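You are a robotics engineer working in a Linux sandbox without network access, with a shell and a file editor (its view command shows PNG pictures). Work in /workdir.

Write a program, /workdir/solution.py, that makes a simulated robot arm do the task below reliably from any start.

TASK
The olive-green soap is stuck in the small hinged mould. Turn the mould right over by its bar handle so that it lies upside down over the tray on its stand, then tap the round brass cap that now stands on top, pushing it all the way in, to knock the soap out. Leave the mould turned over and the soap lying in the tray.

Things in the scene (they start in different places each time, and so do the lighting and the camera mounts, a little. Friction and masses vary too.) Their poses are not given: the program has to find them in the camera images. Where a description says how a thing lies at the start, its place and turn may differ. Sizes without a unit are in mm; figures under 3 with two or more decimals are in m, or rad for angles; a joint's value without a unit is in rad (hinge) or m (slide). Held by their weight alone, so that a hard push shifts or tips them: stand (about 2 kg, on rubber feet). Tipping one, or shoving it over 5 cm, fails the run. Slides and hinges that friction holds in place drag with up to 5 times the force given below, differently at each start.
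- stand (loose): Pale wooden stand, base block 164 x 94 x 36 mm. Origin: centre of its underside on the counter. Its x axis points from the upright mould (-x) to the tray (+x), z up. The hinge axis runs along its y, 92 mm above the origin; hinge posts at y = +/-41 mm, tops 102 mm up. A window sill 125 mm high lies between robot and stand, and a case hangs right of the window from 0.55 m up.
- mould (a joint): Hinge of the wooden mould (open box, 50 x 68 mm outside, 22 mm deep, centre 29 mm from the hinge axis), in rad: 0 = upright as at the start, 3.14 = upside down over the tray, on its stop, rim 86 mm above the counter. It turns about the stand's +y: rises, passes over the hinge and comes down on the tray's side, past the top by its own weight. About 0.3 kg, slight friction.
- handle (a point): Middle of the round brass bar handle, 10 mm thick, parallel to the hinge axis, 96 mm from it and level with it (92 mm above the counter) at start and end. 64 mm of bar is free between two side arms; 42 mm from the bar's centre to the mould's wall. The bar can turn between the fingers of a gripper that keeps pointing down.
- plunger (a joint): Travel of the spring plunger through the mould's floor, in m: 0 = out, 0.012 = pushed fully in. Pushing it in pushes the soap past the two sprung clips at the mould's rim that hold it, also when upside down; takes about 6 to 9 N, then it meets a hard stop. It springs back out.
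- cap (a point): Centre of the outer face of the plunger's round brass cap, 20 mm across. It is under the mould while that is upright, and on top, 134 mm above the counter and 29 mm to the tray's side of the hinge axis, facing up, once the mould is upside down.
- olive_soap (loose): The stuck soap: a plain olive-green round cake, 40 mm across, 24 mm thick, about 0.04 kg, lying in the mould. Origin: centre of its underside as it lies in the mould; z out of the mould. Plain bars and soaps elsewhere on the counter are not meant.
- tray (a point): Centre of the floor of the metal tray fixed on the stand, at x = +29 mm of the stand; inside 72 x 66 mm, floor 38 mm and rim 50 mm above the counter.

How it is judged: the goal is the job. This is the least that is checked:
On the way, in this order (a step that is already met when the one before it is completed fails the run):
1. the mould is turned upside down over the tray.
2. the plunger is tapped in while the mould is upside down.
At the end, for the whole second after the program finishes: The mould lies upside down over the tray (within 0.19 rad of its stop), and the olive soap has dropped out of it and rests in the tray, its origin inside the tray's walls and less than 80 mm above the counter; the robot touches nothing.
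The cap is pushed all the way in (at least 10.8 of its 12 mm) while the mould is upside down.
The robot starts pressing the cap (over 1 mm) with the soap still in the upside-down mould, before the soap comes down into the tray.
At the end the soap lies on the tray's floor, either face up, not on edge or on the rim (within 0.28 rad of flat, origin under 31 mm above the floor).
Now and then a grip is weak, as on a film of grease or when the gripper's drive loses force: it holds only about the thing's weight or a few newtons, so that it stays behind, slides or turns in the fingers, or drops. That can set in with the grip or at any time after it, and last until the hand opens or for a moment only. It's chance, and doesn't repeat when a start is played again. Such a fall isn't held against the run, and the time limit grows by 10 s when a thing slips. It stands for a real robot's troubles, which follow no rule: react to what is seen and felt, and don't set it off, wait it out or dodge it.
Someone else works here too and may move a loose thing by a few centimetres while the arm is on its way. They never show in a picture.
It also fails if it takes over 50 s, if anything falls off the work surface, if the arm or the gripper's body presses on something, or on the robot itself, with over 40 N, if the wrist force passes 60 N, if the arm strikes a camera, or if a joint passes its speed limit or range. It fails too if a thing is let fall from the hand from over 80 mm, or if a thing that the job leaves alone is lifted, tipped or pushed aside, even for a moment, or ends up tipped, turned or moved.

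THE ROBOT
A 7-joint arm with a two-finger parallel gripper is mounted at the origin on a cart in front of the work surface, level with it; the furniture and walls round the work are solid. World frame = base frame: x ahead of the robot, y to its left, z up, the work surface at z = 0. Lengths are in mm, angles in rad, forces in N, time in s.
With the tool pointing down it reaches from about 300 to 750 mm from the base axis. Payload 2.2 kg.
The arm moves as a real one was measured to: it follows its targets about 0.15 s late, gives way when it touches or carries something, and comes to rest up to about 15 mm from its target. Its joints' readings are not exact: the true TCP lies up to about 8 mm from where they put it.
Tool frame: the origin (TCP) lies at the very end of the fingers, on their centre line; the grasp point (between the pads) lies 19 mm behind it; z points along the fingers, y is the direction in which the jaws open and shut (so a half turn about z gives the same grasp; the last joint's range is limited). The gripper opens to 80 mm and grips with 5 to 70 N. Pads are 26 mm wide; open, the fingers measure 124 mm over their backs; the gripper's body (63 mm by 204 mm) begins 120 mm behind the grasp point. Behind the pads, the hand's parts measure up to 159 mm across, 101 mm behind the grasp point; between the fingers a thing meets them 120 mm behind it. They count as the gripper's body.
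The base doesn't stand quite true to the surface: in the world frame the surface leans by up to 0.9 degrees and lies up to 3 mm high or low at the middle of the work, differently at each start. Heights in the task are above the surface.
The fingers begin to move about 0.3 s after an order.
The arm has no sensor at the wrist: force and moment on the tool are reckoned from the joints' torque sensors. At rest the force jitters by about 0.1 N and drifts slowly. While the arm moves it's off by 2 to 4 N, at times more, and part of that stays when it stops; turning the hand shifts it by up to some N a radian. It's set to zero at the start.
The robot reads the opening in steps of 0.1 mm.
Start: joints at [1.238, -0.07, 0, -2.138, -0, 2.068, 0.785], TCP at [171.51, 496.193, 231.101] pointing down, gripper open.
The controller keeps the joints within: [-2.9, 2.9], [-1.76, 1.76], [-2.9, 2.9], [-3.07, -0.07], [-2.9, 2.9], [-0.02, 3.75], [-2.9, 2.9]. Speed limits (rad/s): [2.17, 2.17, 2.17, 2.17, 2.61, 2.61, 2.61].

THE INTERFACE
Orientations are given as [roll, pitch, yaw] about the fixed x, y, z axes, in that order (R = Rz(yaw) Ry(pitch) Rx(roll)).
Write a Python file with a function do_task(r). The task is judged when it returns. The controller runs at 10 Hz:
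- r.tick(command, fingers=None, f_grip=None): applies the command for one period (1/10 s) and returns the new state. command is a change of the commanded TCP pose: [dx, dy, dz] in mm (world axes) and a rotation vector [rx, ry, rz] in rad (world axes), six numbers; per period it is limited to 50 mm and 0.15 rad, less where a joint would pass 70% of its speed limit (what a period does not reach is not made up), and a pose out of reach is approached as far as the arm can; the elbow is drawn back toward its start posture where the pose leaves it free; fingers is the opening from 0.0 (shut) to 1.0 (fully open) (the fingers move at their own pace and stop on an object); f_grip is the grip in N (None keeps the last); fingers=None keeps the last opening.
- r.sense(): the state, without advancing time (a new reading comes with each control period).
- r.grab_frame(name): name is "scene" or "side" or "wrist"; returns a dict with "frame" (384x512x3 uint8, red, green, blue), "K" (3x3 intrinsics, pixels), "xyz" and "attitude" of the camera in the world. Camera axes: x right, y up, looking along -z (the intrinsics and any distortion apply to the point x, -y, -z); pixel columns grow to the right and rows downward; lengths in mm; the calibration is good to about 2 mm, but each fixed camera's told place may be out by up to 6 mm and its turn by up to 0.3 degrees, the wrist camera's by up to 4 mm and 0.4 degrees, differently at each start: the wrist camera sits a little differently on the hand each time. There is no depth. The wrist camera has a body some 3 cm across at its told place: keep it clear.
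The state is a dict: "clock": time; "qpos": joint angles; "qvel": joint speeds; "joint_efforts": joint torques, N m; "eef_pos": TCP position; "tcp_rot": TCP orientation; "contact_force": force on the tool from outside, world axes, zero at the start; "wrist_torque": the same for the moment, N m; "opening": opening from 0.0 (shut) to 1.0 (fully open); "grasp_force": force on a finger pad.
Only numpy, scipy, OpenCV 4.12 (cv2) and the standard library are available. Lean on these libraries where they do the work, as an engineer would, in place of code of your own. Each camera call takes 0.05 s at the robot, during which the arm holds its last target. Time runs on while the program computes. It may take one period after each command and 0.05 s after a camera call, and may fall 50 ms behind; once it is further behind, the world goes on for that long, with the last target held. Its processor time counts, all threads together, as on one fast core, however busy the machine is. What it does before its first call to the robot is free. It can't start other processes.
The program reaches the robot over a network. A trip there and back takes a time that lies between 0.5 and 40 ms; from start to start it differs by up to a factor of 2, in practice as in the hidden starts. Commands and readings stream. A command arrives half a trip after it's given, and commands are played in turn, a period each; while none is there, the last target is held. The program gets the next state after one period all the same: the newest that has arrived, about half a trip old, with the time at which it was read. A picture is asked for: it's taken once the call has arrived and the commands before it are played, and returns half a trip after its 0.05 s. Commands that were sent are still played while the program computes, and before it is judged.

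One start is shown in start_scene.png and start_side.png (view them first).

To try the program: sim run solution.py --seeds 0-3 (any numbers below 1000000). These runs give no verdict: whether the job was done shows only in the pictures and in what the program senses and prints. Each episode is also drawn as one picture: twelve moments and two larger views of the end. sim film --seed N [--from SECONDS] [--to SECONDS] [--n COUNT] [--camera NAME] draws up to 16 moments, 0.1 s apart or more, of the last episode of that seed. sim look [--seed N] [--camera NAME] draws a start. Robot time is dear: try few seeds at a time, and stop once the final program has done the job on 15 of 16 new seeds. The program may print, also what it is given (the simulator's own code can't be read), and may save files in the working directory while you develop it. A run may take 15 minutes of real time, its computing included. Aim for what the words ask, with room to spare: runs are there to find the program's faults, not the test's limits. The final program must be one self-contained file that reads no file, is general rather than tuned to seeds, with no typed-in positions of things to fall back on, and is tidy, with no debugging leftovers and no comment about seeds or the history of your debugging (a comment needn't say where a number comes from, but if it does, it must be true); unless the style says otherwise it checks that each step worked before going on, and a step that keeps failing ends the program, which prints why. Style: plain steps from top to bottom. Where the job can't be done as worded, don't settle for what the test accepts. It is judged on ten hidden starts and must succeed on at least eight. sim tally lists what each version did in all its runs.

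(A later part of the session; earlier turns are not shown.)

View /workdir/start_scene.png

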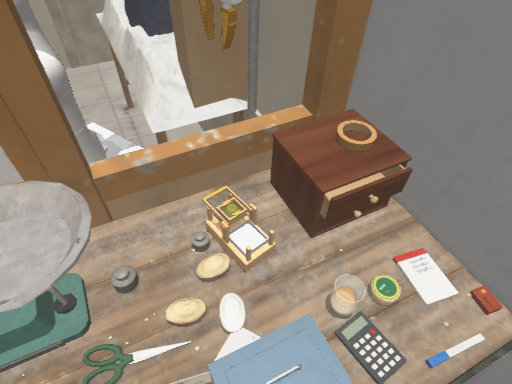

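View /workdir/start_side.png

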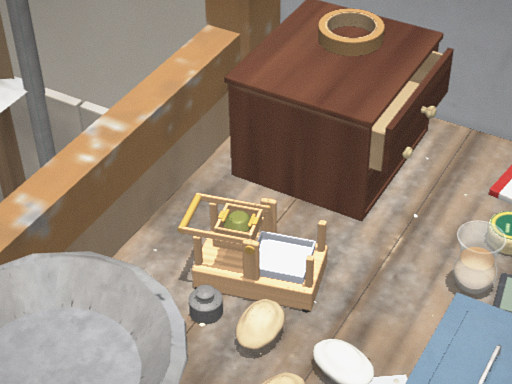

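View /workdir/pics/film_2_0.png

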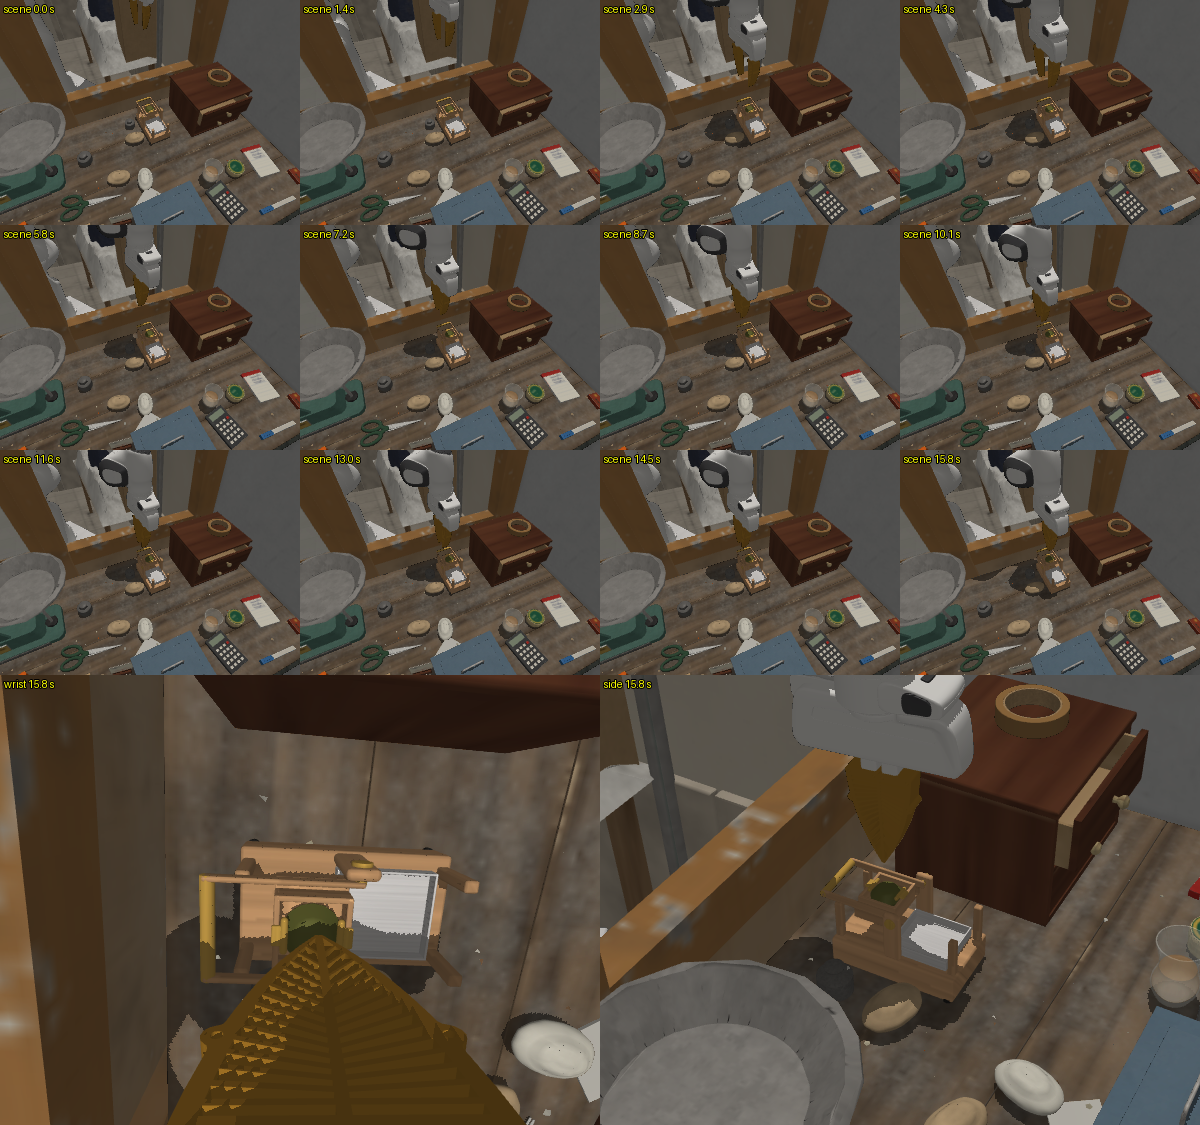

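```bash
cd /workdir; cat >> u.py <<'E'
np.set_printoptions(precision=2,suppress=True,linewidth=200)
DH=[(0,333,0),(0,0,-np.pi/2),(0,316,np.pi/2),(82.5,0,np.pi/2),(-82.5,384,-np.pi/2),(0,0,np.pi/2),(88,0,np.pi/2)]
Q0=np.array([1.238,-0.07,0,-2.138,0,2.068,0.785])
def fk(q,L=None):
    T=np.eye(4);o=[]
    for (a,d,al),t in zip(DH,q):
        c,s,ca,sa=np.cos(t),np.sin(t),np.cos(al),np.sin(al)
        T=T@np.array([[c,-s,0,a],[s*ca,c*ca,-sa,-d*sa],[s*sa,c*sa,ca,d*ca],[0,0,0,1]]);o.append(T)
    E=np.eye(4);E[:3,:3]=Ro.from_euler('z',-np.pi/4).as_matrix();E[2,3]=LT if L is None else L
    return o+[T@E]
LT=fk(Q0,0)[-1][2,3]-231.101
def ik(q,p,R,it=30,k=0.1):
    q=q.copy()
    for i in range(it):
        F=fk(q);T=F[-1]
        J=np.array([np.r_[np.cross(f[:3,2],T[:3,3]-f[:3,3])/1000,f[:3,2]] for f in F[:7]]).T
        e=np.r_[(p-T[:3,3])/1000,(R*Ro.from_matrix(T[:3,:3]).inv()).as_rotvec()]
        P=np.linalg.pinv(J);d=P@e+k*(np.eye(7)-P@J)@(Q0-q)
        q+=d*min(1,.2/(abs(d).max()+1e-9))
    return q
E
python3 -c "
from u import *
print(LT,fk(Q0)[-1])
R=Ro.from_euler('xyz',[np.pi,0,1.117])
for p in ([500,115,230],[448,142,120],[520,108,146],[560,90,160],[620,58,75]):
  q=ik(Q0,np.array(p),R,100);F=fk(q);print(p,q,F[3][:3,3],F[3][:3,2],F[4][:3,3])
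for q in ([1.238,-.07,0,-2.138,0,.75,.785],[.7,.1,0,-1.9,0.2,.7,.785]):
  F=fk(q);print(F[-1],F[4][:3,3])
"
cat > p2.py <<'E'
import numpy as np, pickle
from scipy.spatial.transform import Rotation as Ro
E
sed -n '/^np.set_print/,/^LT=/p' u.py >> p2.py
cat >> p2.py <<'E'
def do_task(r):
    out=[];C={'q':Q0}
    def go(q,n):
        q=np.array(q);T=fk(C['q'])[-1]
        for u in (1-np.cos(np.linspace(0,np.pi,n+1)[1:]))/2:
            N=fk(C['q']+(q-C['q'])*u)[-1]
            r.tick(np.r_[N[:3,3]-T[:3,3],Ro.from_matrix(N[:3,:3]@T[:3,:3].T).as_rotvec()]);T=N
        for i in range(4): s=r.tick(np.zeros(6))
        C['q']=q;print(q,s['qpos'])
        o={n:r.grab_frame(n) for n in ("scene","side","wrist")};o['s']=r.sense();out.append(o)
        pickle.dump(out,open('d/p2.pkl','wb'))
    go([1.238,0,0,-1.95,0,.65,.785],30)
    go([1.238,0,0,-1.95,0.3,.55,.785],15)
    go([1.0,0.1,0,-1.85,0.3,.55,.785],15)
    go([.75,0.15,0,-1.85,0.3,.55,.785],15)
    go([.55,0.15,0,-1.85,0.3,.55,.785],15)
    go([.42,0.15,0,-1.85,0.,.55,.785],15)
E

```

```text
312.2499318016917 [[  0.33   0.95   0.   171.53]
 [  0.95  -0.33   0.   496.24]
 [  0.     0.    -1.   231.1 ]
 [  0.     0.     0.     1.  ]]
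[500, 115, 230] [ 0.79 -0.12 -0.55 -2.18 -0.07  2.07 -0.05] [ 52.49  -8.18 655.24] [ 0.24 -0.97 -0.06] [415.47  90.54 542.25]
[448, 142, 120] [ 0.81 -0.09 -0.5  -2.46 -0.06  2.38  0.02] [ 59.44   4.72 654.1 ] [ 0.3  -0.95 -0.04] [365.39 111.67 432.25]
[520, 108, 146] [ 0.69  0.05 -0.49 -2.23  0.03  2.28 -0.15] [ 93.86  27.25 644.62] [ 0.2  -0.98  0.03] [433.44  92.16 458.25]
[560, 90, 160] [ 0.6   0.14 -0.45 -2.08  0.08  2.21 -0.23] [117.88  36.92 635.33] [ 0.15 -0.99  0.06] [472.49  80.76 472.25]
[620, 58, 75] [ 0.35  0.42 -0.28 -1.93  0.15  2.32 -0.34] [195.75  48.14 589.96] [ 0.1  -0.99  0.11] [532.    58.55 387.25]
[[  0.08   0.95  -0.32  51.2 ]
 [  0.24  -0.33  -0.92 148.14]
 [ -0.97  -0.    -0.25 380.05]
 [  0.     0.     0.     1.  ]] [142.78 413.07 543.35]
[[  0.11   0.57  -0.82 135.46]
 [  0.29  -0.8   -0.52 183.83]
 [ -0.95  -0.18  -0.26 390.95]
 [  0.     0.     0.     1.  ]] [380.23 320.26 554.4 ]
```

```bash
cd /workdir; python3 - <<'E'
from u import *
L=[[1.238,.2,0,-1.7,0,.65,.785],[1.238,.2,0,-1.7,.3,.4,.785],[1.0,.2,0,-1.7,0.3,.4,.785],[.8,.2,0,-1.7,.3,.4,.785],[.6,.2,0,-1.7,.3,.4,.785]]
for q in L:
  F=fk(q);print(F[-1][:3,3],F[-1][:3,2],F[4][:3,3],F[3][:3,3])
E
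```

```text
[ 86.61 250.57 398.27] [-0.31 -0.9  -0.32] [174.35 504.4  580.24] [ 46.92 135.75 626.31]
[ 18.98 238.24 478.94] [-0.43 -0.9  -0.05] [174.35 504.4  580.24] [ 46.92 135.75 626.31]
[ 74.62 227.05 478.94] [-0.63 -0.77 -0.05] [288.35 449.08 580.24] [ 77.61 120.86 626.31]
[118.24 207.7  478.94] [-0.77 -0.63 -0.05] [371.82 382.84 580.24] [100.07 103.04 626.31]
[157.14 180.07 478.94] [-0.88 -0.47 -0.05] [440.47 301.34 580.24] [118.55  81.1  626.31]
```

```bash
cd /workdir; python3 - <<'E'
from u import *
L=[[1.238,.2,0,-1.7,-.4,.7,.785],[1.238,.2,0,-1.7,-.4,.4,.785],[1.0,.25,0,-1.6,-.25,.35,.785],[.75,.3,0,-1.55,-.15,.35,.785],[.55,.4,0,-1.4,-.1,.35,.785]]
for q in L:
  F=fk(q);print(F[-1][:3,3],F[-1][:3,2],F[4][:3,3],F[3][:3,3])
s=open('p2.py').read().split("    go([1.238,0,0")[0]
for q,n in zip(L,(35,10,15,15,15)): s+=f"    go({q},{n})\n"
open('p2.py','w').write(s)
E
sim run p2.py --seeds 0;python3 -c "
from u import *
o=pickle.load(open('d/p2.pkl','rb'))
im=[cv2.resize(x['wrist']['frame'][...,::-1],None,fx=2,fy=2,interpolation=cv2.INTER_CUBIC) for x in o][-4:]
im+=[im[0]*0]*(4-len(im))
cv2.imwrite('m.png',np.vstack([np.hstack(im[:2]),np.hstack(im[2:])]))"
```

View /workdir/m.png

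```text
[190.74 231.8  405.13] [-0.06 -0.95 -0.31] [174.35 504.4  580.24] [ 46.92 135.75 626.31]
[150.9  195.02 485.51] [-0.18 -0.98 -0.04] [174.35 504.4  580.24] [ 46.92 135.75 626.31]
[172.61 181.95 488.05] [-0.47 -0.88 -0.06] [297.16 462.79 592.24] [ 85.43 133.05 618.77]
[209.13 156.08 476.17] [-0.69 -0.72 -0.07] [412.72 384.49 583.98] [126.   117.38 610.51]
[259.34 136.78 460.96] [-0.83 -0.55 -0.12] [504.48 309.3  585.03] [169.69 104.04 591.93]
seed 0: ran (13.66 s)
  peaks (forces smoothed over 0.04 s; joint_speed as a share of its limit): {'wrist_N': 0.36, 'joint_speed': 0.23}
  printed:
    [ 1.24  0.2   0.   -1.7  -0.4   0.7   0.79] [ 1.26  0.17 -0.03 -1.73 -0.38  0.74  0.78]
    [ 1.24  0.2   0.   -1.7  -0.4   0.4   0.79] [ 1.29  0.17 -0.06 -1.73 -0.38  0.44  0.79]
    [ 1.    0.25  0.   -1.6  -0.25  0.35  0.79] [ 1.17  0.22 -0.18 -1.64 -0.28  0.4   0.74]
    [ 0.75  0.3   0.   -1.55 -0.15  0.35  0.79] [ 0.95  0.28 -0.21 -1.59 -0.19  0.4   0.71]
    [ 0.55  0.4   0.   -1.4  -0.1   0.35  0.79] [ 0.72  0.38 -0.2  -1.44 -0.14  0.4   0.69]
seed 0 drawn, picture: /workdir/pics/film_3_0.png
1 run
```

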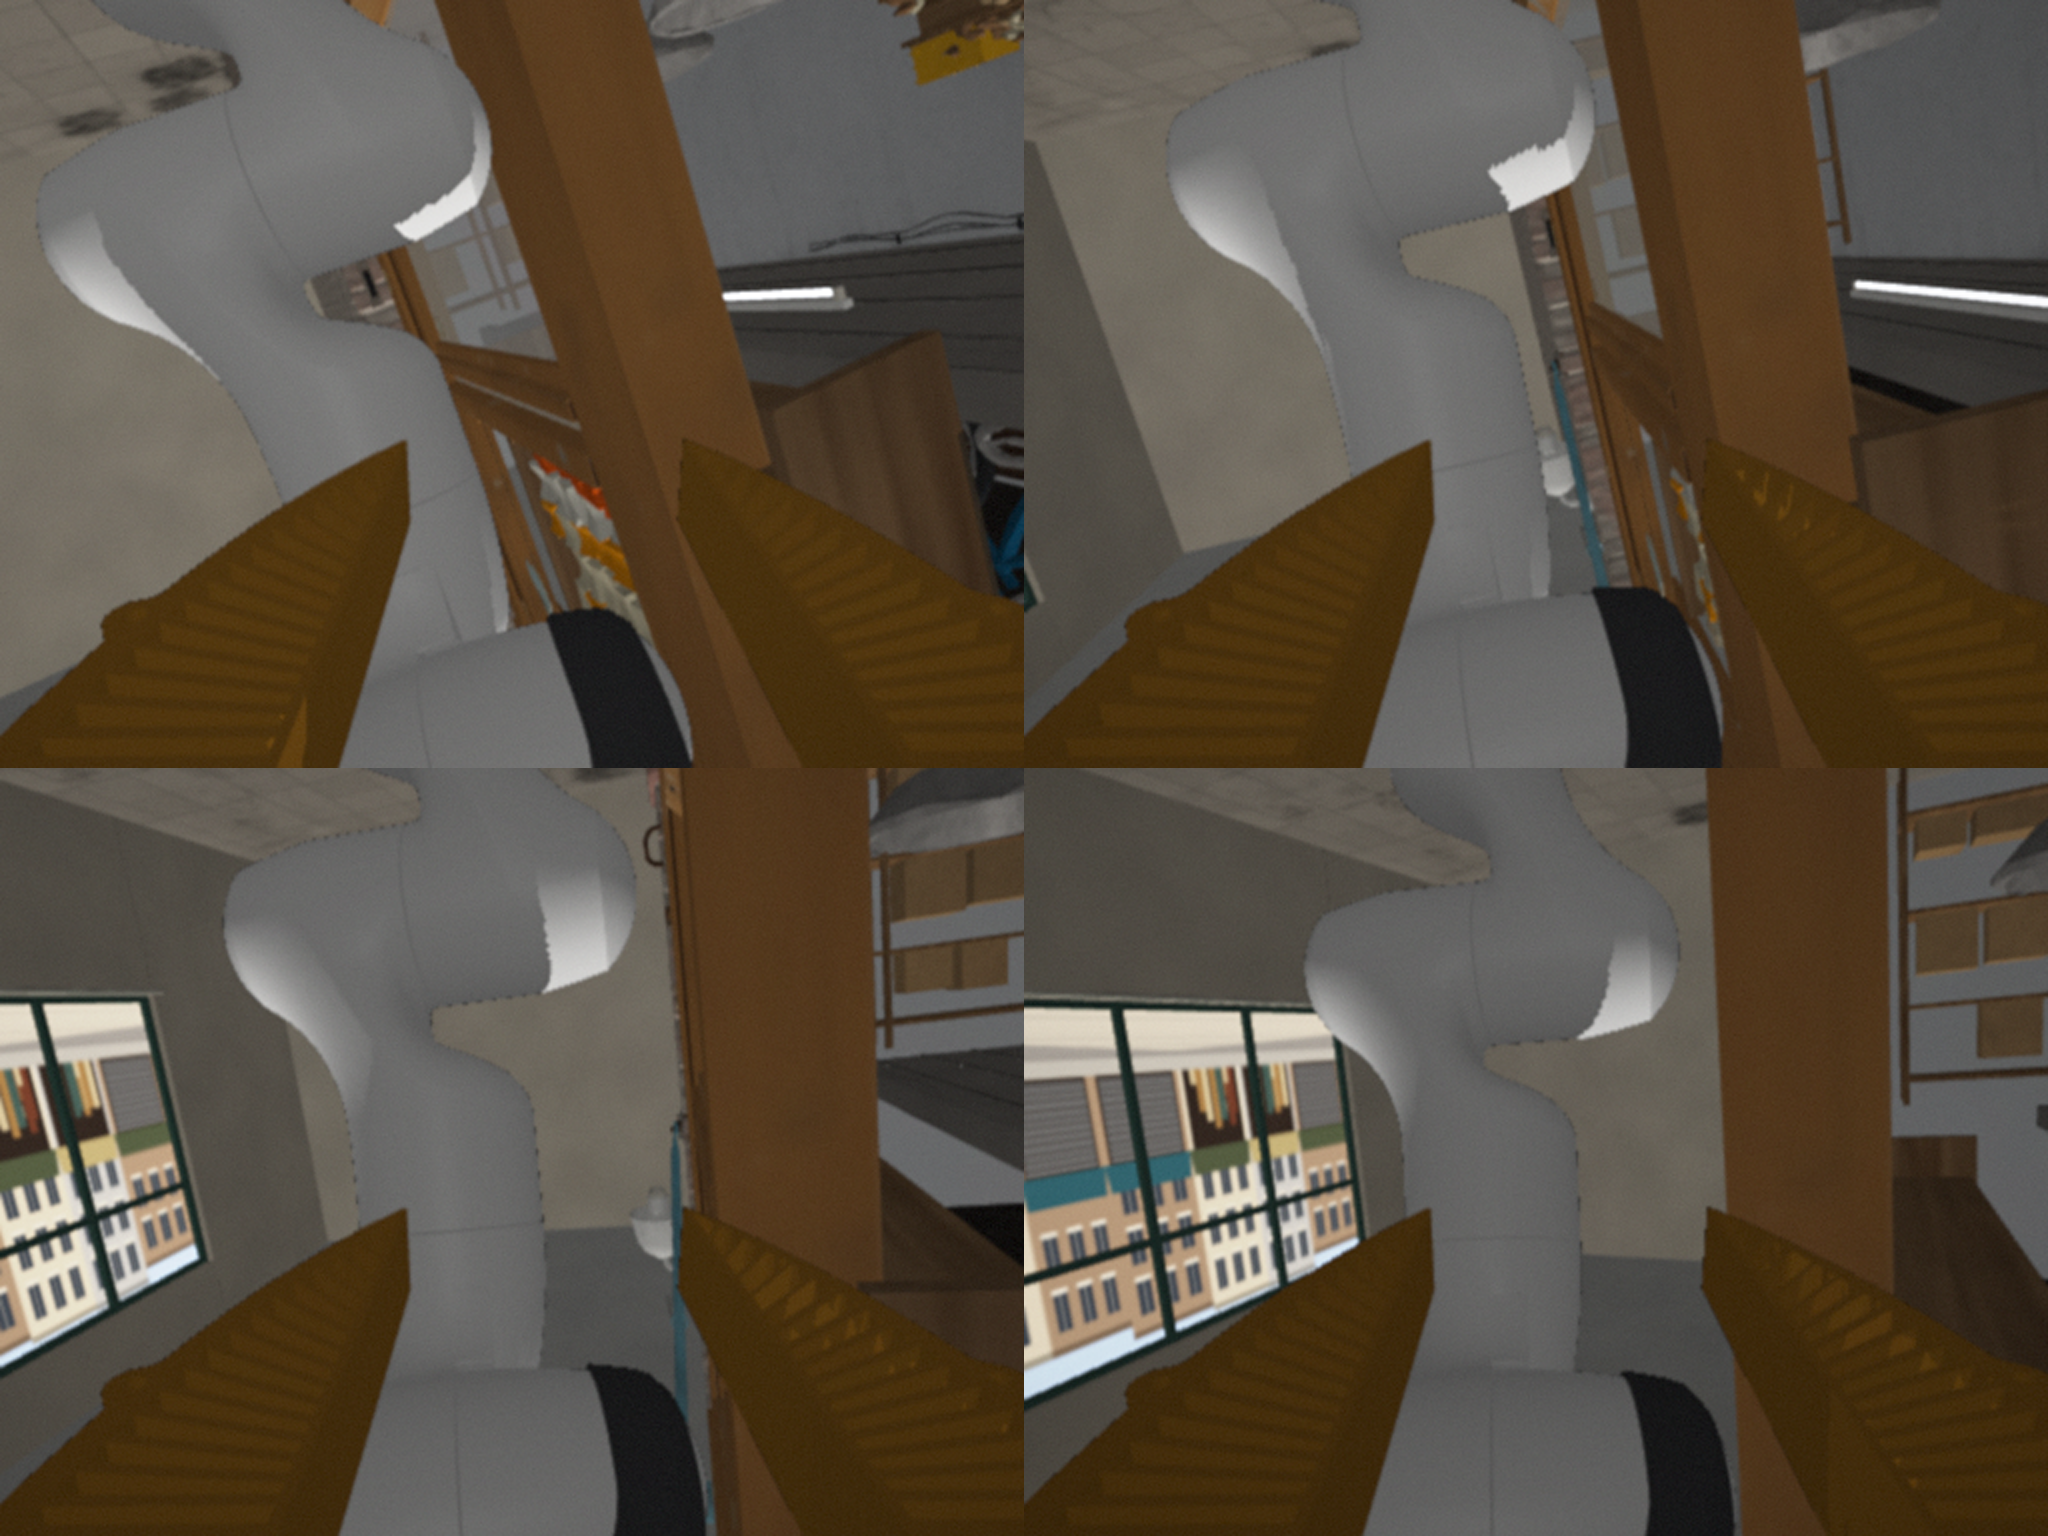

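```bash
cd /workdir; python3 - <<'E'
from u import *
o=pickle.load(open('d/p2.pkl','rb'))[-4:]
def v(x,y):
    i=int(x>=1024)+2*int(y>=768);return o[i]['wrist'],((x%1024)/2,(y%768)/2)
def vert(*pts):
    A=[];b=[]
    for p in pts:
        f,uv=v(*p);d=ray(f,uv);n=np.array([-d[1],d[0]]);n/=np.linalg.norm(n);A.append(n);b.append(n@f['xyz'][:2])
    x=np.linalg.lstsq(A,b)[0];return x,np.array(A)@x-b
print('inner',vert((633,0),(765,450),(1795,0),(1853,420),(867,770),(882,1270),(1887,770),(1893,1280)))
print('outer',vert((480,0),(655,460),(1632,0),(1718,430),(680,770),(712,1200),(1706,770),(1727,1210)))
print('case',tri(v(757,408),v(1848,438),v(857,1283)), tri(v(775,412),v(1865,445)))
print('case edge', onz(*v(938,332),550),onz(*v(757,408),550),onz(*v(2047,392),550),onz(*v(1848,438),550),onz(*v(857,1283),550),onz(*v(1023,1283),550))
for x in o:
    F=fk(x['s']['qpos']);print(F[-1][:3,3]-x['s']['eef_pos'],F[3][:3,3],F[3][:3,2],[proj(x['wrist'],F[3][:3,3]+F[3][:3,2]*k)*2 for k in (0,80,110)])
    T=F[-1];print(T[:3,:3].T@(x['wrist']['xyz']-T[:3,3]),Ro.from_matrix(T[:3,:3].T@Rc(x['wrist'])).as_euler('xyz')*1000)
E
```

```text
inner (array([ 229.65, -102.09]), array([-3.73,  6.06, -6.23,  4.48, -4.71,  4.09, -4.19,  4.29]))
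outer (array([151.95, -64.48]), array([ 3.43, -0.41, -5.17,  1.19, -3.98,  5.06, -3.99,  4.  ]))
case [225.48 -60.29 567.1 ] [234.39 -48.88 568.2 ]
case edge [333.65 -52.95 550.  ] [223.43 -14.92 550.  ] [318.95 -52.04 550.  ] [230.8  -12.22 550.  ] [238.55 -22.52 550.  ] [297.39 -45.9  550.  ]
[0.01 0.05 0.  ] [ 42.47 128.99 630.02] [ 0.94 -0.33  0.01] [array([[463.47, 771.88]]), array([[620.4 , 703.56]]), array([[678.02, 678.47]])]
[  80.3    -8.31 -185.15] [-276.92   -0.16 1571.73]
[0.02 0.04 0.  ] [ 72.2  131.74 622.99] [ 0.84 -0.54  0.04] [array([[463.78, 727.29]]), array([[629.05, 683.41]]), array([[690.05, 667.22]])]
[  80.28   -8.36 -185.15] [-276.95    0.06 1571.83]
[0.03 0.04 0.  ] [110.55 122.59 614.8 ] [ 0.67 -0.74  0.06] [array([[469.99, 721.9 ]]), array([[638.83, 698.24]]), array([[701.21, 689.5 ]])]
[  80.25   -8.41 -185.15] [-276.89    0.11 1572.04]
[0.04 0.03 0.01] [154.95 114.08 596.89] [ 0.51 -0.86  0.07] [array([[474.13, 719.88]]), array([[643.93, 707.54]]), array([[706.7 , 702.98]])]
[  80.25   -8.45 -185.15] [-276.89    0.17 1572.09]
```

```bash
cd /workdir; sed -i '/print(n,/d; s/; print(s)//' p0.py; sim run p0.py --seeds 1-8 | tail -3; python3 - <<'E'
from u import *
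ims=[]
for fn in sorted(glob.glob('d/p0*')):
    o=pickle.load(open(fn,'rb'));row=[]
    print(fn,o['scene']['xyz'],o['side']['xyz'],o['wrist']['xyz'],o['wrist']['attitude']*1000,o['wrist']['K'][0],o['s']['eef_pos'])
    f=o['scene']
    X,Y=np.meshgrid(np.arange(100,750.),np.arange(450,-150.,-1))
    uv=proj(f,np.c_[X.ravel(),Y.ravel(),X.ravel()*0+125]).reshape(*X.shape,2).astype('f')
    im=cv2.remap(f['frame'][...,::-1],uv,None,cv2.INTER_CUBIC)
    for x,y in ((156,-48),(207,-76),(500,100)): cv2.circle(im,(x-100,450-y),3,(0,0,255),-1)
    ims.append(im)
cv2.imwrite('m.png',np.vstack([np.hstack(ims[i:i+3]) for i in (0,3,6)]))
E
```

View /workdir/m.png

```text
seed 8: ran (1.52 s)
  peaks (forces smoothed over 0.04 s; joint_speed as a share of its limit): {'wrist_N': 0.04, 'joint_speed': 0.0}
8 run
d/p0_16883403_860585.pkl [ 860.59 -361.87  706.52] [ 533.04 -891.78  929.69] [189.59 574.04 415.32] [-278.85    0.12 -333.37] [336.97   0.   255.65] [171.13 495.11 230.28]
d/p0_17657418_854561.pkl [ 854.56 -347.69  721.28] [ 518.31 -890.59  943.59] [189.59 574.04 415.32] [-278.85    0.12 -333.37] [336.97   0.   255.65] [171.13 495.11 230.28]
d/p0_17657495_885373.pkl [ 885.37 -336.98  706.46] [ 562.29 -878.2   958.98] [189.59 574.04 415.32] [-278.85    0.12 -333.37] [336.97   0.   255.65] [171.14 495.11 230.28]
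d/p0_17657628_853849.pkl [ 853.85 -363.68  711.79] [ 552.95 -893.91  942.68] [189.59 574.04 415.32] [-278.85    0.12 -333.37] [336.97   0.   255.65] [171.13 495.11 230.28]
d/p0_17657872_878248.pkl [ 878.25 -331.82  733.37] [ 547.88 -875.17  964.67] [189.59 574.04 415.32] [-278.85    0.12 -333.37] [336.97   0.   255.65] [171.14 495.11 230.28]
d/p0_17662145_867497.pkl [ 867.5  -337.39  702.4 ] [ 561.59 -901.27  930.55] [189.59 574.04 415.32] [-278.85    0.12 -333.37] [336.97   0.   255.65] [171.13 495.11 230.28]
d/p0_17664458_885965.pkl [ 885.97 -329.99  730.74] [ 545.91 -891.55  959.31] [189.59 574.04 415.32] [-278.85    0.12 -333.37] [336.97   0.   255.65] [171.14 495.11 230.28]
d/p0_17664693_849330.pkl [ 849.33 -335.58  726.72] [ 566.27 -874.69  953.21] [189.59 574.04 415.32] [-278.85    0.12 -333.37] [336.97   0.   255.65] [171.14 495.11 230.28]
d/p0_17664928_841520.pkl [ 841.52 -357.86  702.73] [ 528.1  -914.26  918.58] [189.58 574.04 415.32] [-278.85    0.12 -333.37] [336.97   0.   255.65] [171.13 495.1  230.28]
```

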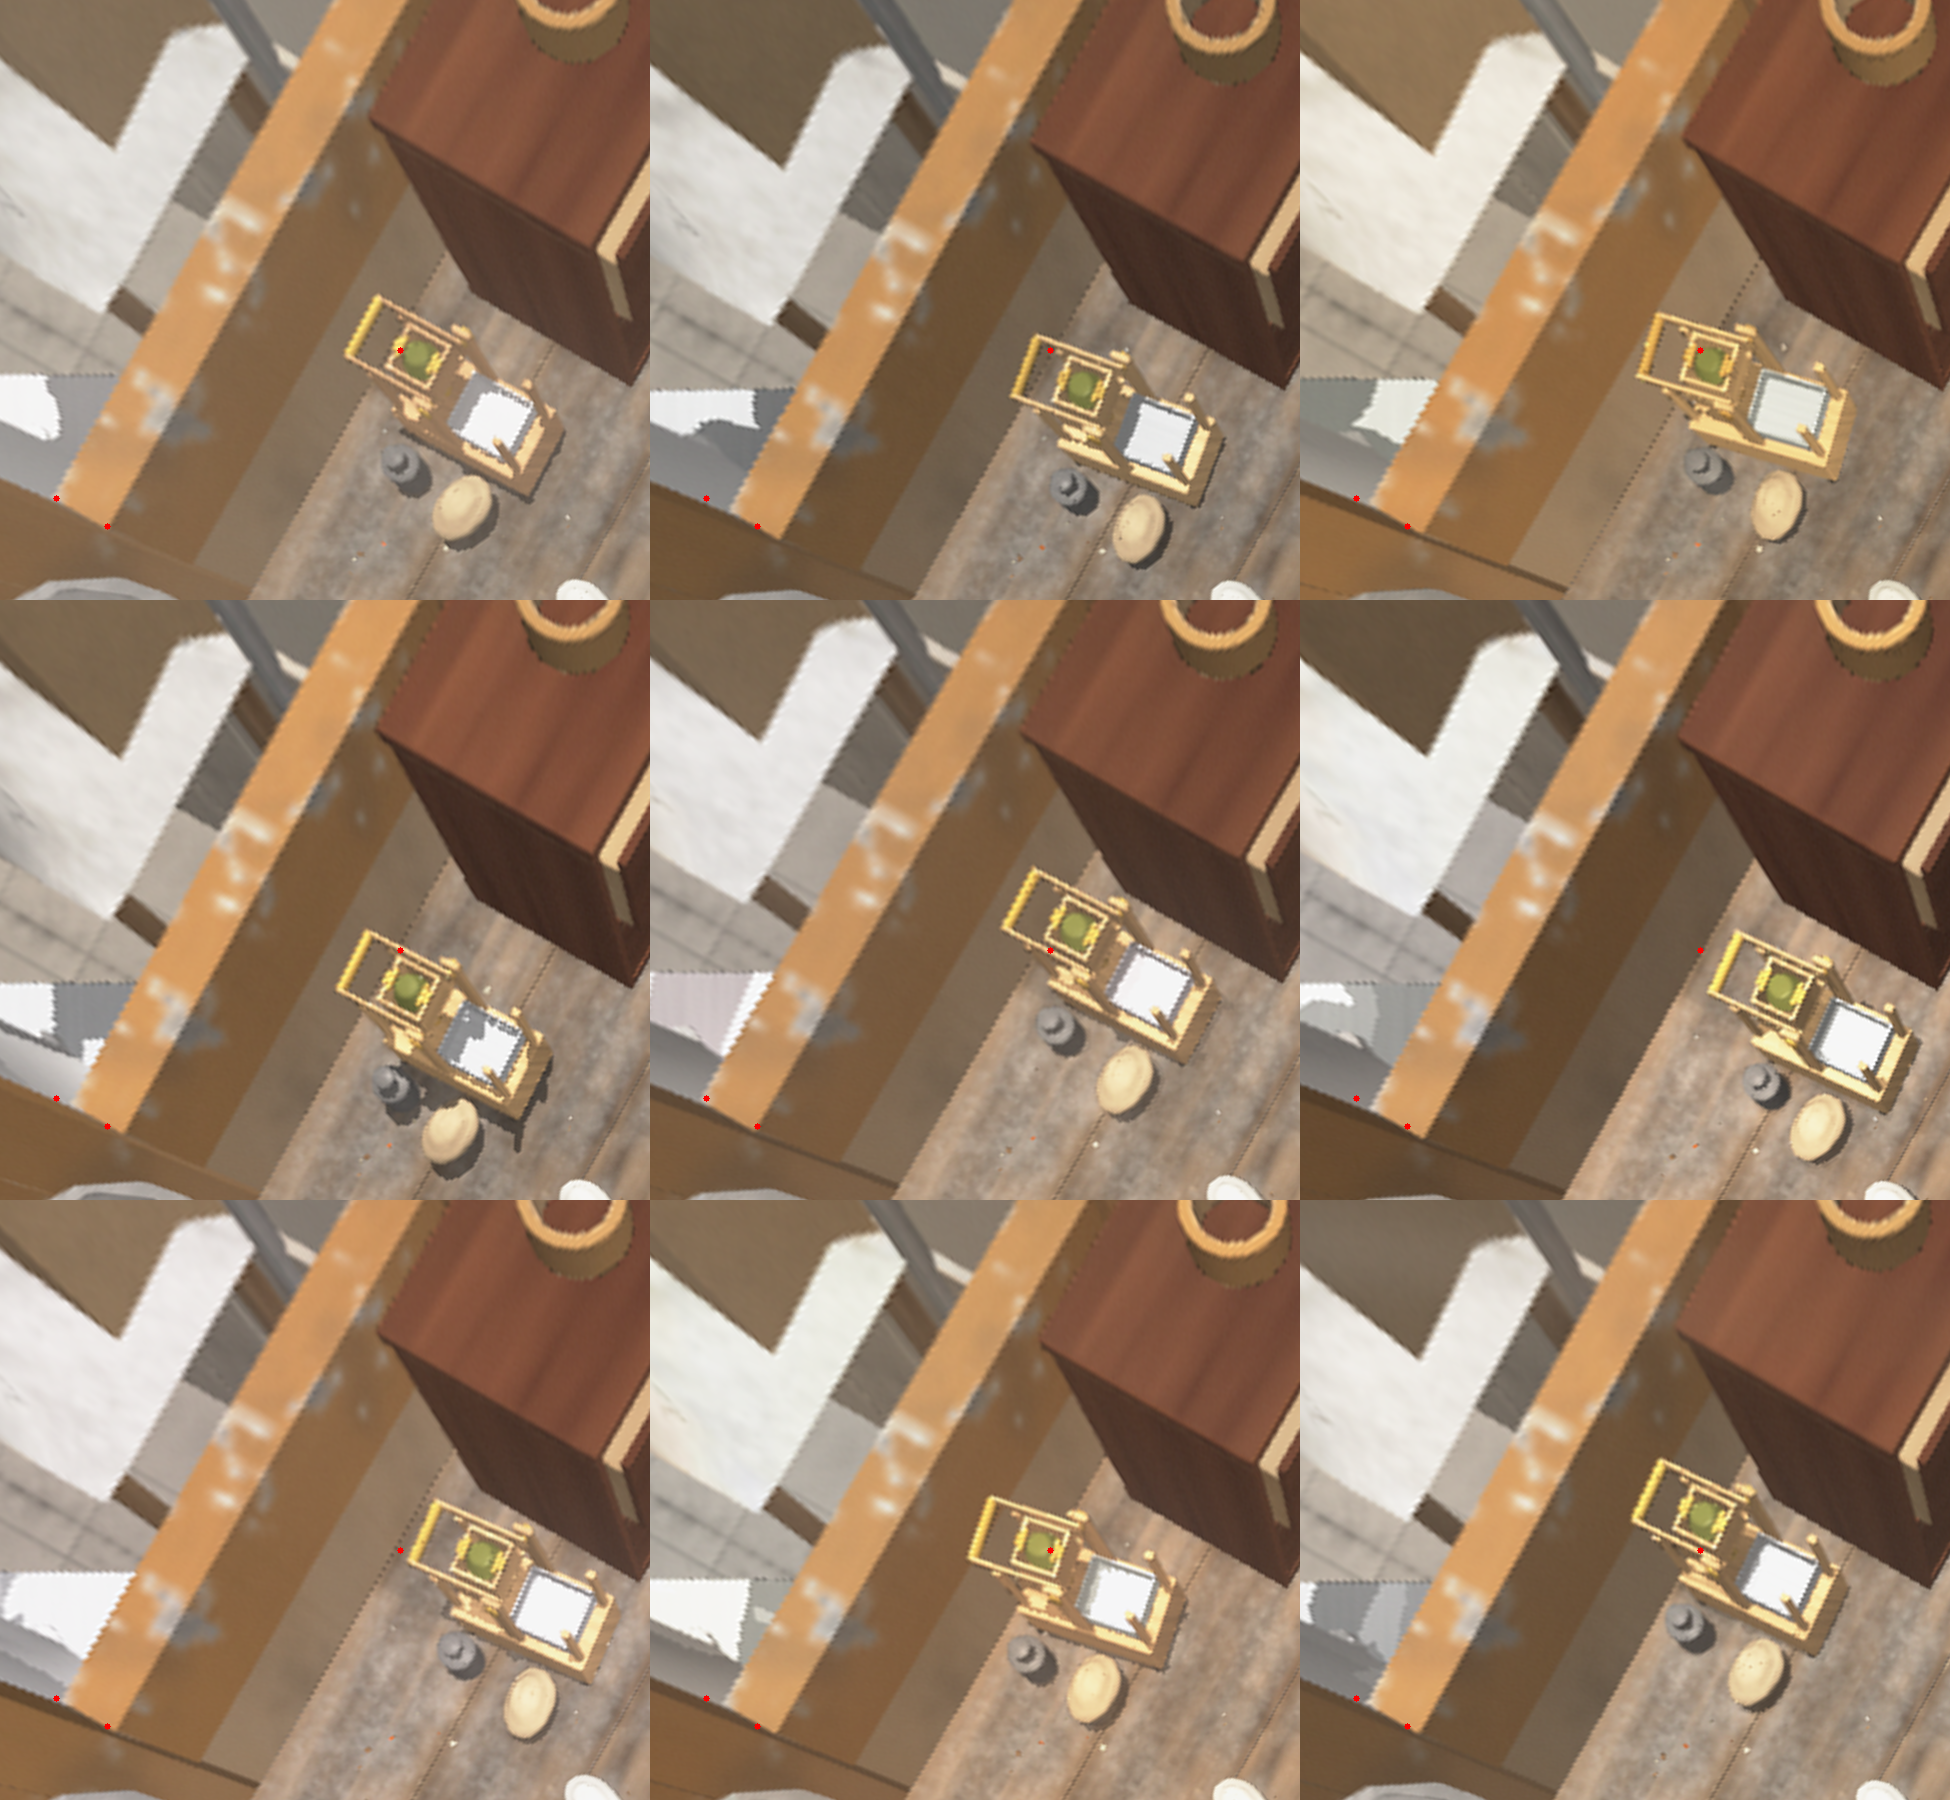

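```bash
cd /workdir; cat > clr.py <<'E'
from u import *
a=np.linspace(0,2*np.pi,24,endpoint=False);c,s=np.cos(a),np.sin(a);one=np.ones(24)
L4=np.vstack([np.c_[r*c,r*s,z*one] for r,z in ((56,0),(56,80),(48,98),(30,110))]+[np.c_[-82.5+55*c,y*one,55*s] for y in (70,124)])
L5=np.vstack([np.c_[55*c,55*s,z*one] for z in (-260,0)])
L6=np.vstack([np.c_[88+45*c,y*one,45*s] for y in (-50,80)]+[np.c_[48*c,48*s,z*one] for z in (-15,57)])
POST=np.array([[152,-55],[232,-100],[200,-160],[120,-115.]])
CASE=np.array([[222,-75],[360,-157],[300,-260],[170,-180.]])
def edge(P): return np.vstack([np.linspace(P[i],P[(i+1)%len(P)],12) for i in range(len(P))])
def clear(q,polys=(POST,CASE)):
    F=fk(q);o=[]
    for P in polys:
        d=1e9
        for L,T in ((L4,F[3]),(L5,F[4]),(L6,F[5])):
            h=cv2.convexHull((L@T[:3,:3].T+T[:3,3])[:,:2].astype('f'))
            d=min(d,min(-cv2.pointPolygonTest(h,tuple(p),True) for p in edge(P)))
        o.append(d)
    return np.array(o)
def ori(yaw,side,back):
    return Ro.from_euler('z',yaw)*Ro.from_euler('y',-back)*Ro.from_euler('x',-side)*Ro.from_euler('xyz',[np.pi,0,np.pi/2])
if __name__=='__main__':
    o=pickle.load(open('d/p2.pkl','rb'))
    for x in o:
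        q=x['s']['qpos'];T=fk(q)[-1];print(q,ik(q,T[:3,3],Ro.from_matrix(T[:3,:3]),100))
    R=Ro.from_euler('xyz',[np.pi,0,1.117])
    for p in ([495,113,230],[514,108,146]):
      for k in (0,.01,.1):
        q=ik(Q0,np.array(p),R,100,k);print(p,q,clear(q))
    for X,Y,yaw in ((534,100,-26),(530,55,-35),(590,55,-35),(560,25,-35),(540,135,-20)):
      print(X,Y,yaw)
      for side,back in ((0,0),(10,0),(15,0),(15,10),(20,0),(20,10),(25,10),(30,10)):
        q=Q0;res=[]
        for th in np.radians([0,45,90,120,150,180]):
            R=ori(*np.radians([yaw,side,back]));p=np.array([X,Y,92])+Ro.from_euler('z',np.radians(yaw)).apply([-96*np.cos(th),0,96*np.sin(th)])+R.apply([0,0,15])
            q=ik(q,p,R,40);res.append(clear(q).min())
        print('  ',side,back,np.round(res),q)
E
python3 clr.py
```

```text
[ 1.27  0.17 -0.04 -1.73 -0.38  0.74  0.79] [ 1.28  0.17 -0.05 -1.73 -0.38  0.74  0.78]
[ 1.29  0.17 -0.06 -1.73 -0.38  0.44  0.78] [ 1.28  0.17 -0.05 -1.73 -0.38  0.44  0.79]
[ 1.17  0.22 -0.18 -1.64 -0.28  0.4   0.74] [ 1.14  0.22 -0.15 -1.64 -0.28  0.4   0.75]
[ 0.94  0.28 -0.21 -1.59 -0.19  0.4   0.71] [ 0.98  0.28 -0.25 -1.59 -0.19  0.4   0.69]
[ 0.72  0.38 -0.19 -1.44 -0.14  0.4   0.69] [ 0.82  0.39 -0.31 -1.44 -0.15  0.4   0.64]
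[495, 113, 230] [ 0.86 -0.15 -0.61 -2.2  -0.1   2.07 -0.03] [-18.16  40.7 ]
[495, 113, 230] [ 0.82 -0.14 -0.58 -2.2  -0.09  2.07 -0.04] [-16.61  42.21]
[495, 113, 230] [ 0.8  -0.14 -0.56 -2.2  -0.09  2.07 -0.04] [-15.56  43.23]
[514, 108, 146] [ 0.84  0.04 -0.63 -2.25  0.03  2.28 -0.15] [-10.15  46.98]
[514, 108, 146] [ 0.75  0.04 -0.55 -2.25  0.03  2.28 -0.14] [-11.24  45.92]
[514, 108, 146] [ 0.7   0.04 -0.5  -2.25  0.02  2.28 -0.14] [-11.83  45.34]
534 100 -26
   0 0 [ -4.  -9. -14. -15. -11.   4.] [ 0.36  0.41 -0.28 -1.92  0.15  2.32 -0.34]
   10 0 [ 7. -2. -4. -1. 13. 27.] [ 0.42  0.49 -0.3  -1.8  -0.01  2.17 -0.19]
   15 0 [15.  4.  4. 10. 26. 37.] [ 0.44  0.53 -0.31 -1.73 -0.07  2.09 -0.13]
   15 10 [15.  3.  2.  7. 18. 35.] [ 0.55  0.45 -0.37 -1.91 -0.2   2.3   0.04]
   20 0 [23. 13. 13. 24. 40. 46.] [ 0.46  0.59 -0.31 -1.65 -0.12  2.   -0.08]
   20 10 [24. 12. 11. 17. 33. 50.] [ 0.57  0.5  -0.38 -1.83 -0.25  2.2   0.08]
   25 10 [35. 22. 21. 32. 48. 65.] [ 0.59  0.56 -0.38 -1.75 -0.28  2.09  0.12]
   30 10 [51. 32. 35. 48. 65. 78.] [ 0.61  0.62 -0.38 -1.66 -0.31  1.99  0.15]
530 55 -35
   0 0 [ -9. -17. -22. -26. -24. -14.] [ 0.32  0.38 -0.34 -1.98  0.17  2.34 -0.29]
   10 0 [ -2.  -8. -15. -13.  -4.  10.] [ 0.37  0.46 -0.35 -1.85  0.02  2.18 -0.14]
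   15 0 [ 7. -5. -7. -5.  9. 20.] [ 0.39  0.51 -0.35 -1.78 -0.04  2.09 -0.08]
   15 10 [ 8. -2. -8. -5.  3. 20.] [ 0.51  0.43 -0.42 -1.94 -0.18  2.29  0.09]
   20 0 [16.  4.  2.  9. 23. 28.] [ 0.41  0.56 -0.35 -1.69 -0.09  2.   -0.04]
   20 10 [18.  4.  1.  5. 18. 35.] [ 0.52  0.49 -0.42 -1.86 -0.22  2.18  0.13]
   25 10 [28. 15. 12. 18. 34. 49.] [ 0.53  0.55 -0.41 -1.78 -0.25  2.08  0.16]
   30 10 [44. 25. 24. 35. 50. 59.] [ 0.54  0.61 -0.41 -1.69 -0.27  1.97  0.19]
590 55 -35
   0 0 [ -6. -14. -19. -18.  -5.  -6.] [ 0.23  0.54 -0.26 -1.72  0.17  2.24 -0.28]
   10 0 [ 8. -2. -4.  8. 11. 11.] [ 0.28  0.63 -0.28 -1.56  0.03  2.07 -0.15]
   15 0 [19.  7.  9. 22. 19. 23.] [ 0.3   0.69 -0.29 -1.47 -0.03  1.97 -0.1 ]
   15 10 [20.  7.  5. 15. 29. 32.] [ 0.41  0.59 -0.36 -1.68 -0.14  2.19  0.04]
   20 0 [34. 18. 24. 31. 29. 35.] [ 0.32  0.75 -0.29 -1.37 -0.07  1.87 -0.07]
   20 10 [33. 17. 18. 30. 39. 42.] [ 0.43  0.65 -0.36 -1.58 -0.18  2.08  0.08]
   25 10 [50. 31. 35. 46. 49. 55.] [ 0.44  0.72 -0.36 -1.48 -0.21  1.97  0.11]
   30 10 [66. 48. 51. 59. 61. 67.] [ 0.45  0.8  -0.36 -1.36 -0.24  1.86  0.13]
560 25 -35
   0 0 [-14. -21. -26. -30. -22. -13.] [ 0.23  0.46 -0.31 -1.85  0.18  2.29 -0.34]
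   10 0 [ -4. -13. -17. -14.   0.   2.] [ 0.29  0.54 -0.33 -1.72  0.03  2.14 -0.19]
   15 0 [ 4. -7. -8. -0. 11. 10.] [ 0.31  0.59 -0.33 -1.64 -0.03  2.05 -0.14]
   15 10 [ 5. -7. -9. -5.  9. 23.] [ 0.42  0.51 -0.4  -1.83 -0.16  2.27  0.02]
   20 0 [13.  2.  1. 14. 18. 20.] [ 0.33  0.65 -0.33 -1.56 -0.08  1.96 -0.09]
   20 10 [15.  2.  1.  6. 23. 31.] [ 0.44  0.56 -0.4  -1.75 -0.2   2.17  0.06]
   25 10 [26. 12. 11. 23. 38. 41.] [ 0.46  0.62 -0.4  -1.66 -0.23  2.06  0.1 ]
   30 10 [43. 24. 27. 39. 47. 52.] [ 0.47  0.69 -0.4  -1.57 -0.26  1.96  0.12]
540 135 -20
   0 0 [ 0. -4. -9. -5.  4. 18.] [ 0.37  0.45 -0.23 -1.86  0.13  2.29 -0.36]
   10 0 [14.  4.  5. 11. 28. 40.] [ 0.44  0.52 -0.26 -1.74 -0.02  2.15 -0.21]
   15 0 [22. 13. 13. 24. 41. 50.] [ 0.47  0.57 -0.27 -1.66 -0.08  2.07 -0.16]
   15 10 [21. 10. 10. 16. 32. 49.] [ 0.57  0.48 -0.34 -1.86 -0.21  2.29  0.  ]
   20 0 [31. 21. 23. 39. 56. 61.] [ 0.5   0.62 -0.28 -1.59 -0.14  1.98 -0.11]
   20 10 [30. 19. 19. 29. 46. 64.] [ 0.6   0.53 -0.34 -1.78 -0.26  2.19  0.05]
   25 10 [42. 28. 30. 45. 62. 79.] [ 0.62  0.59 -0.35 -1.7  -0.29  2.09  0.09]
   30 10 [60. 40. 47. 61. 79. 92.] [ 0.64  0.65 -0.35 -1.61 -0.32  1.99  0.12]
```

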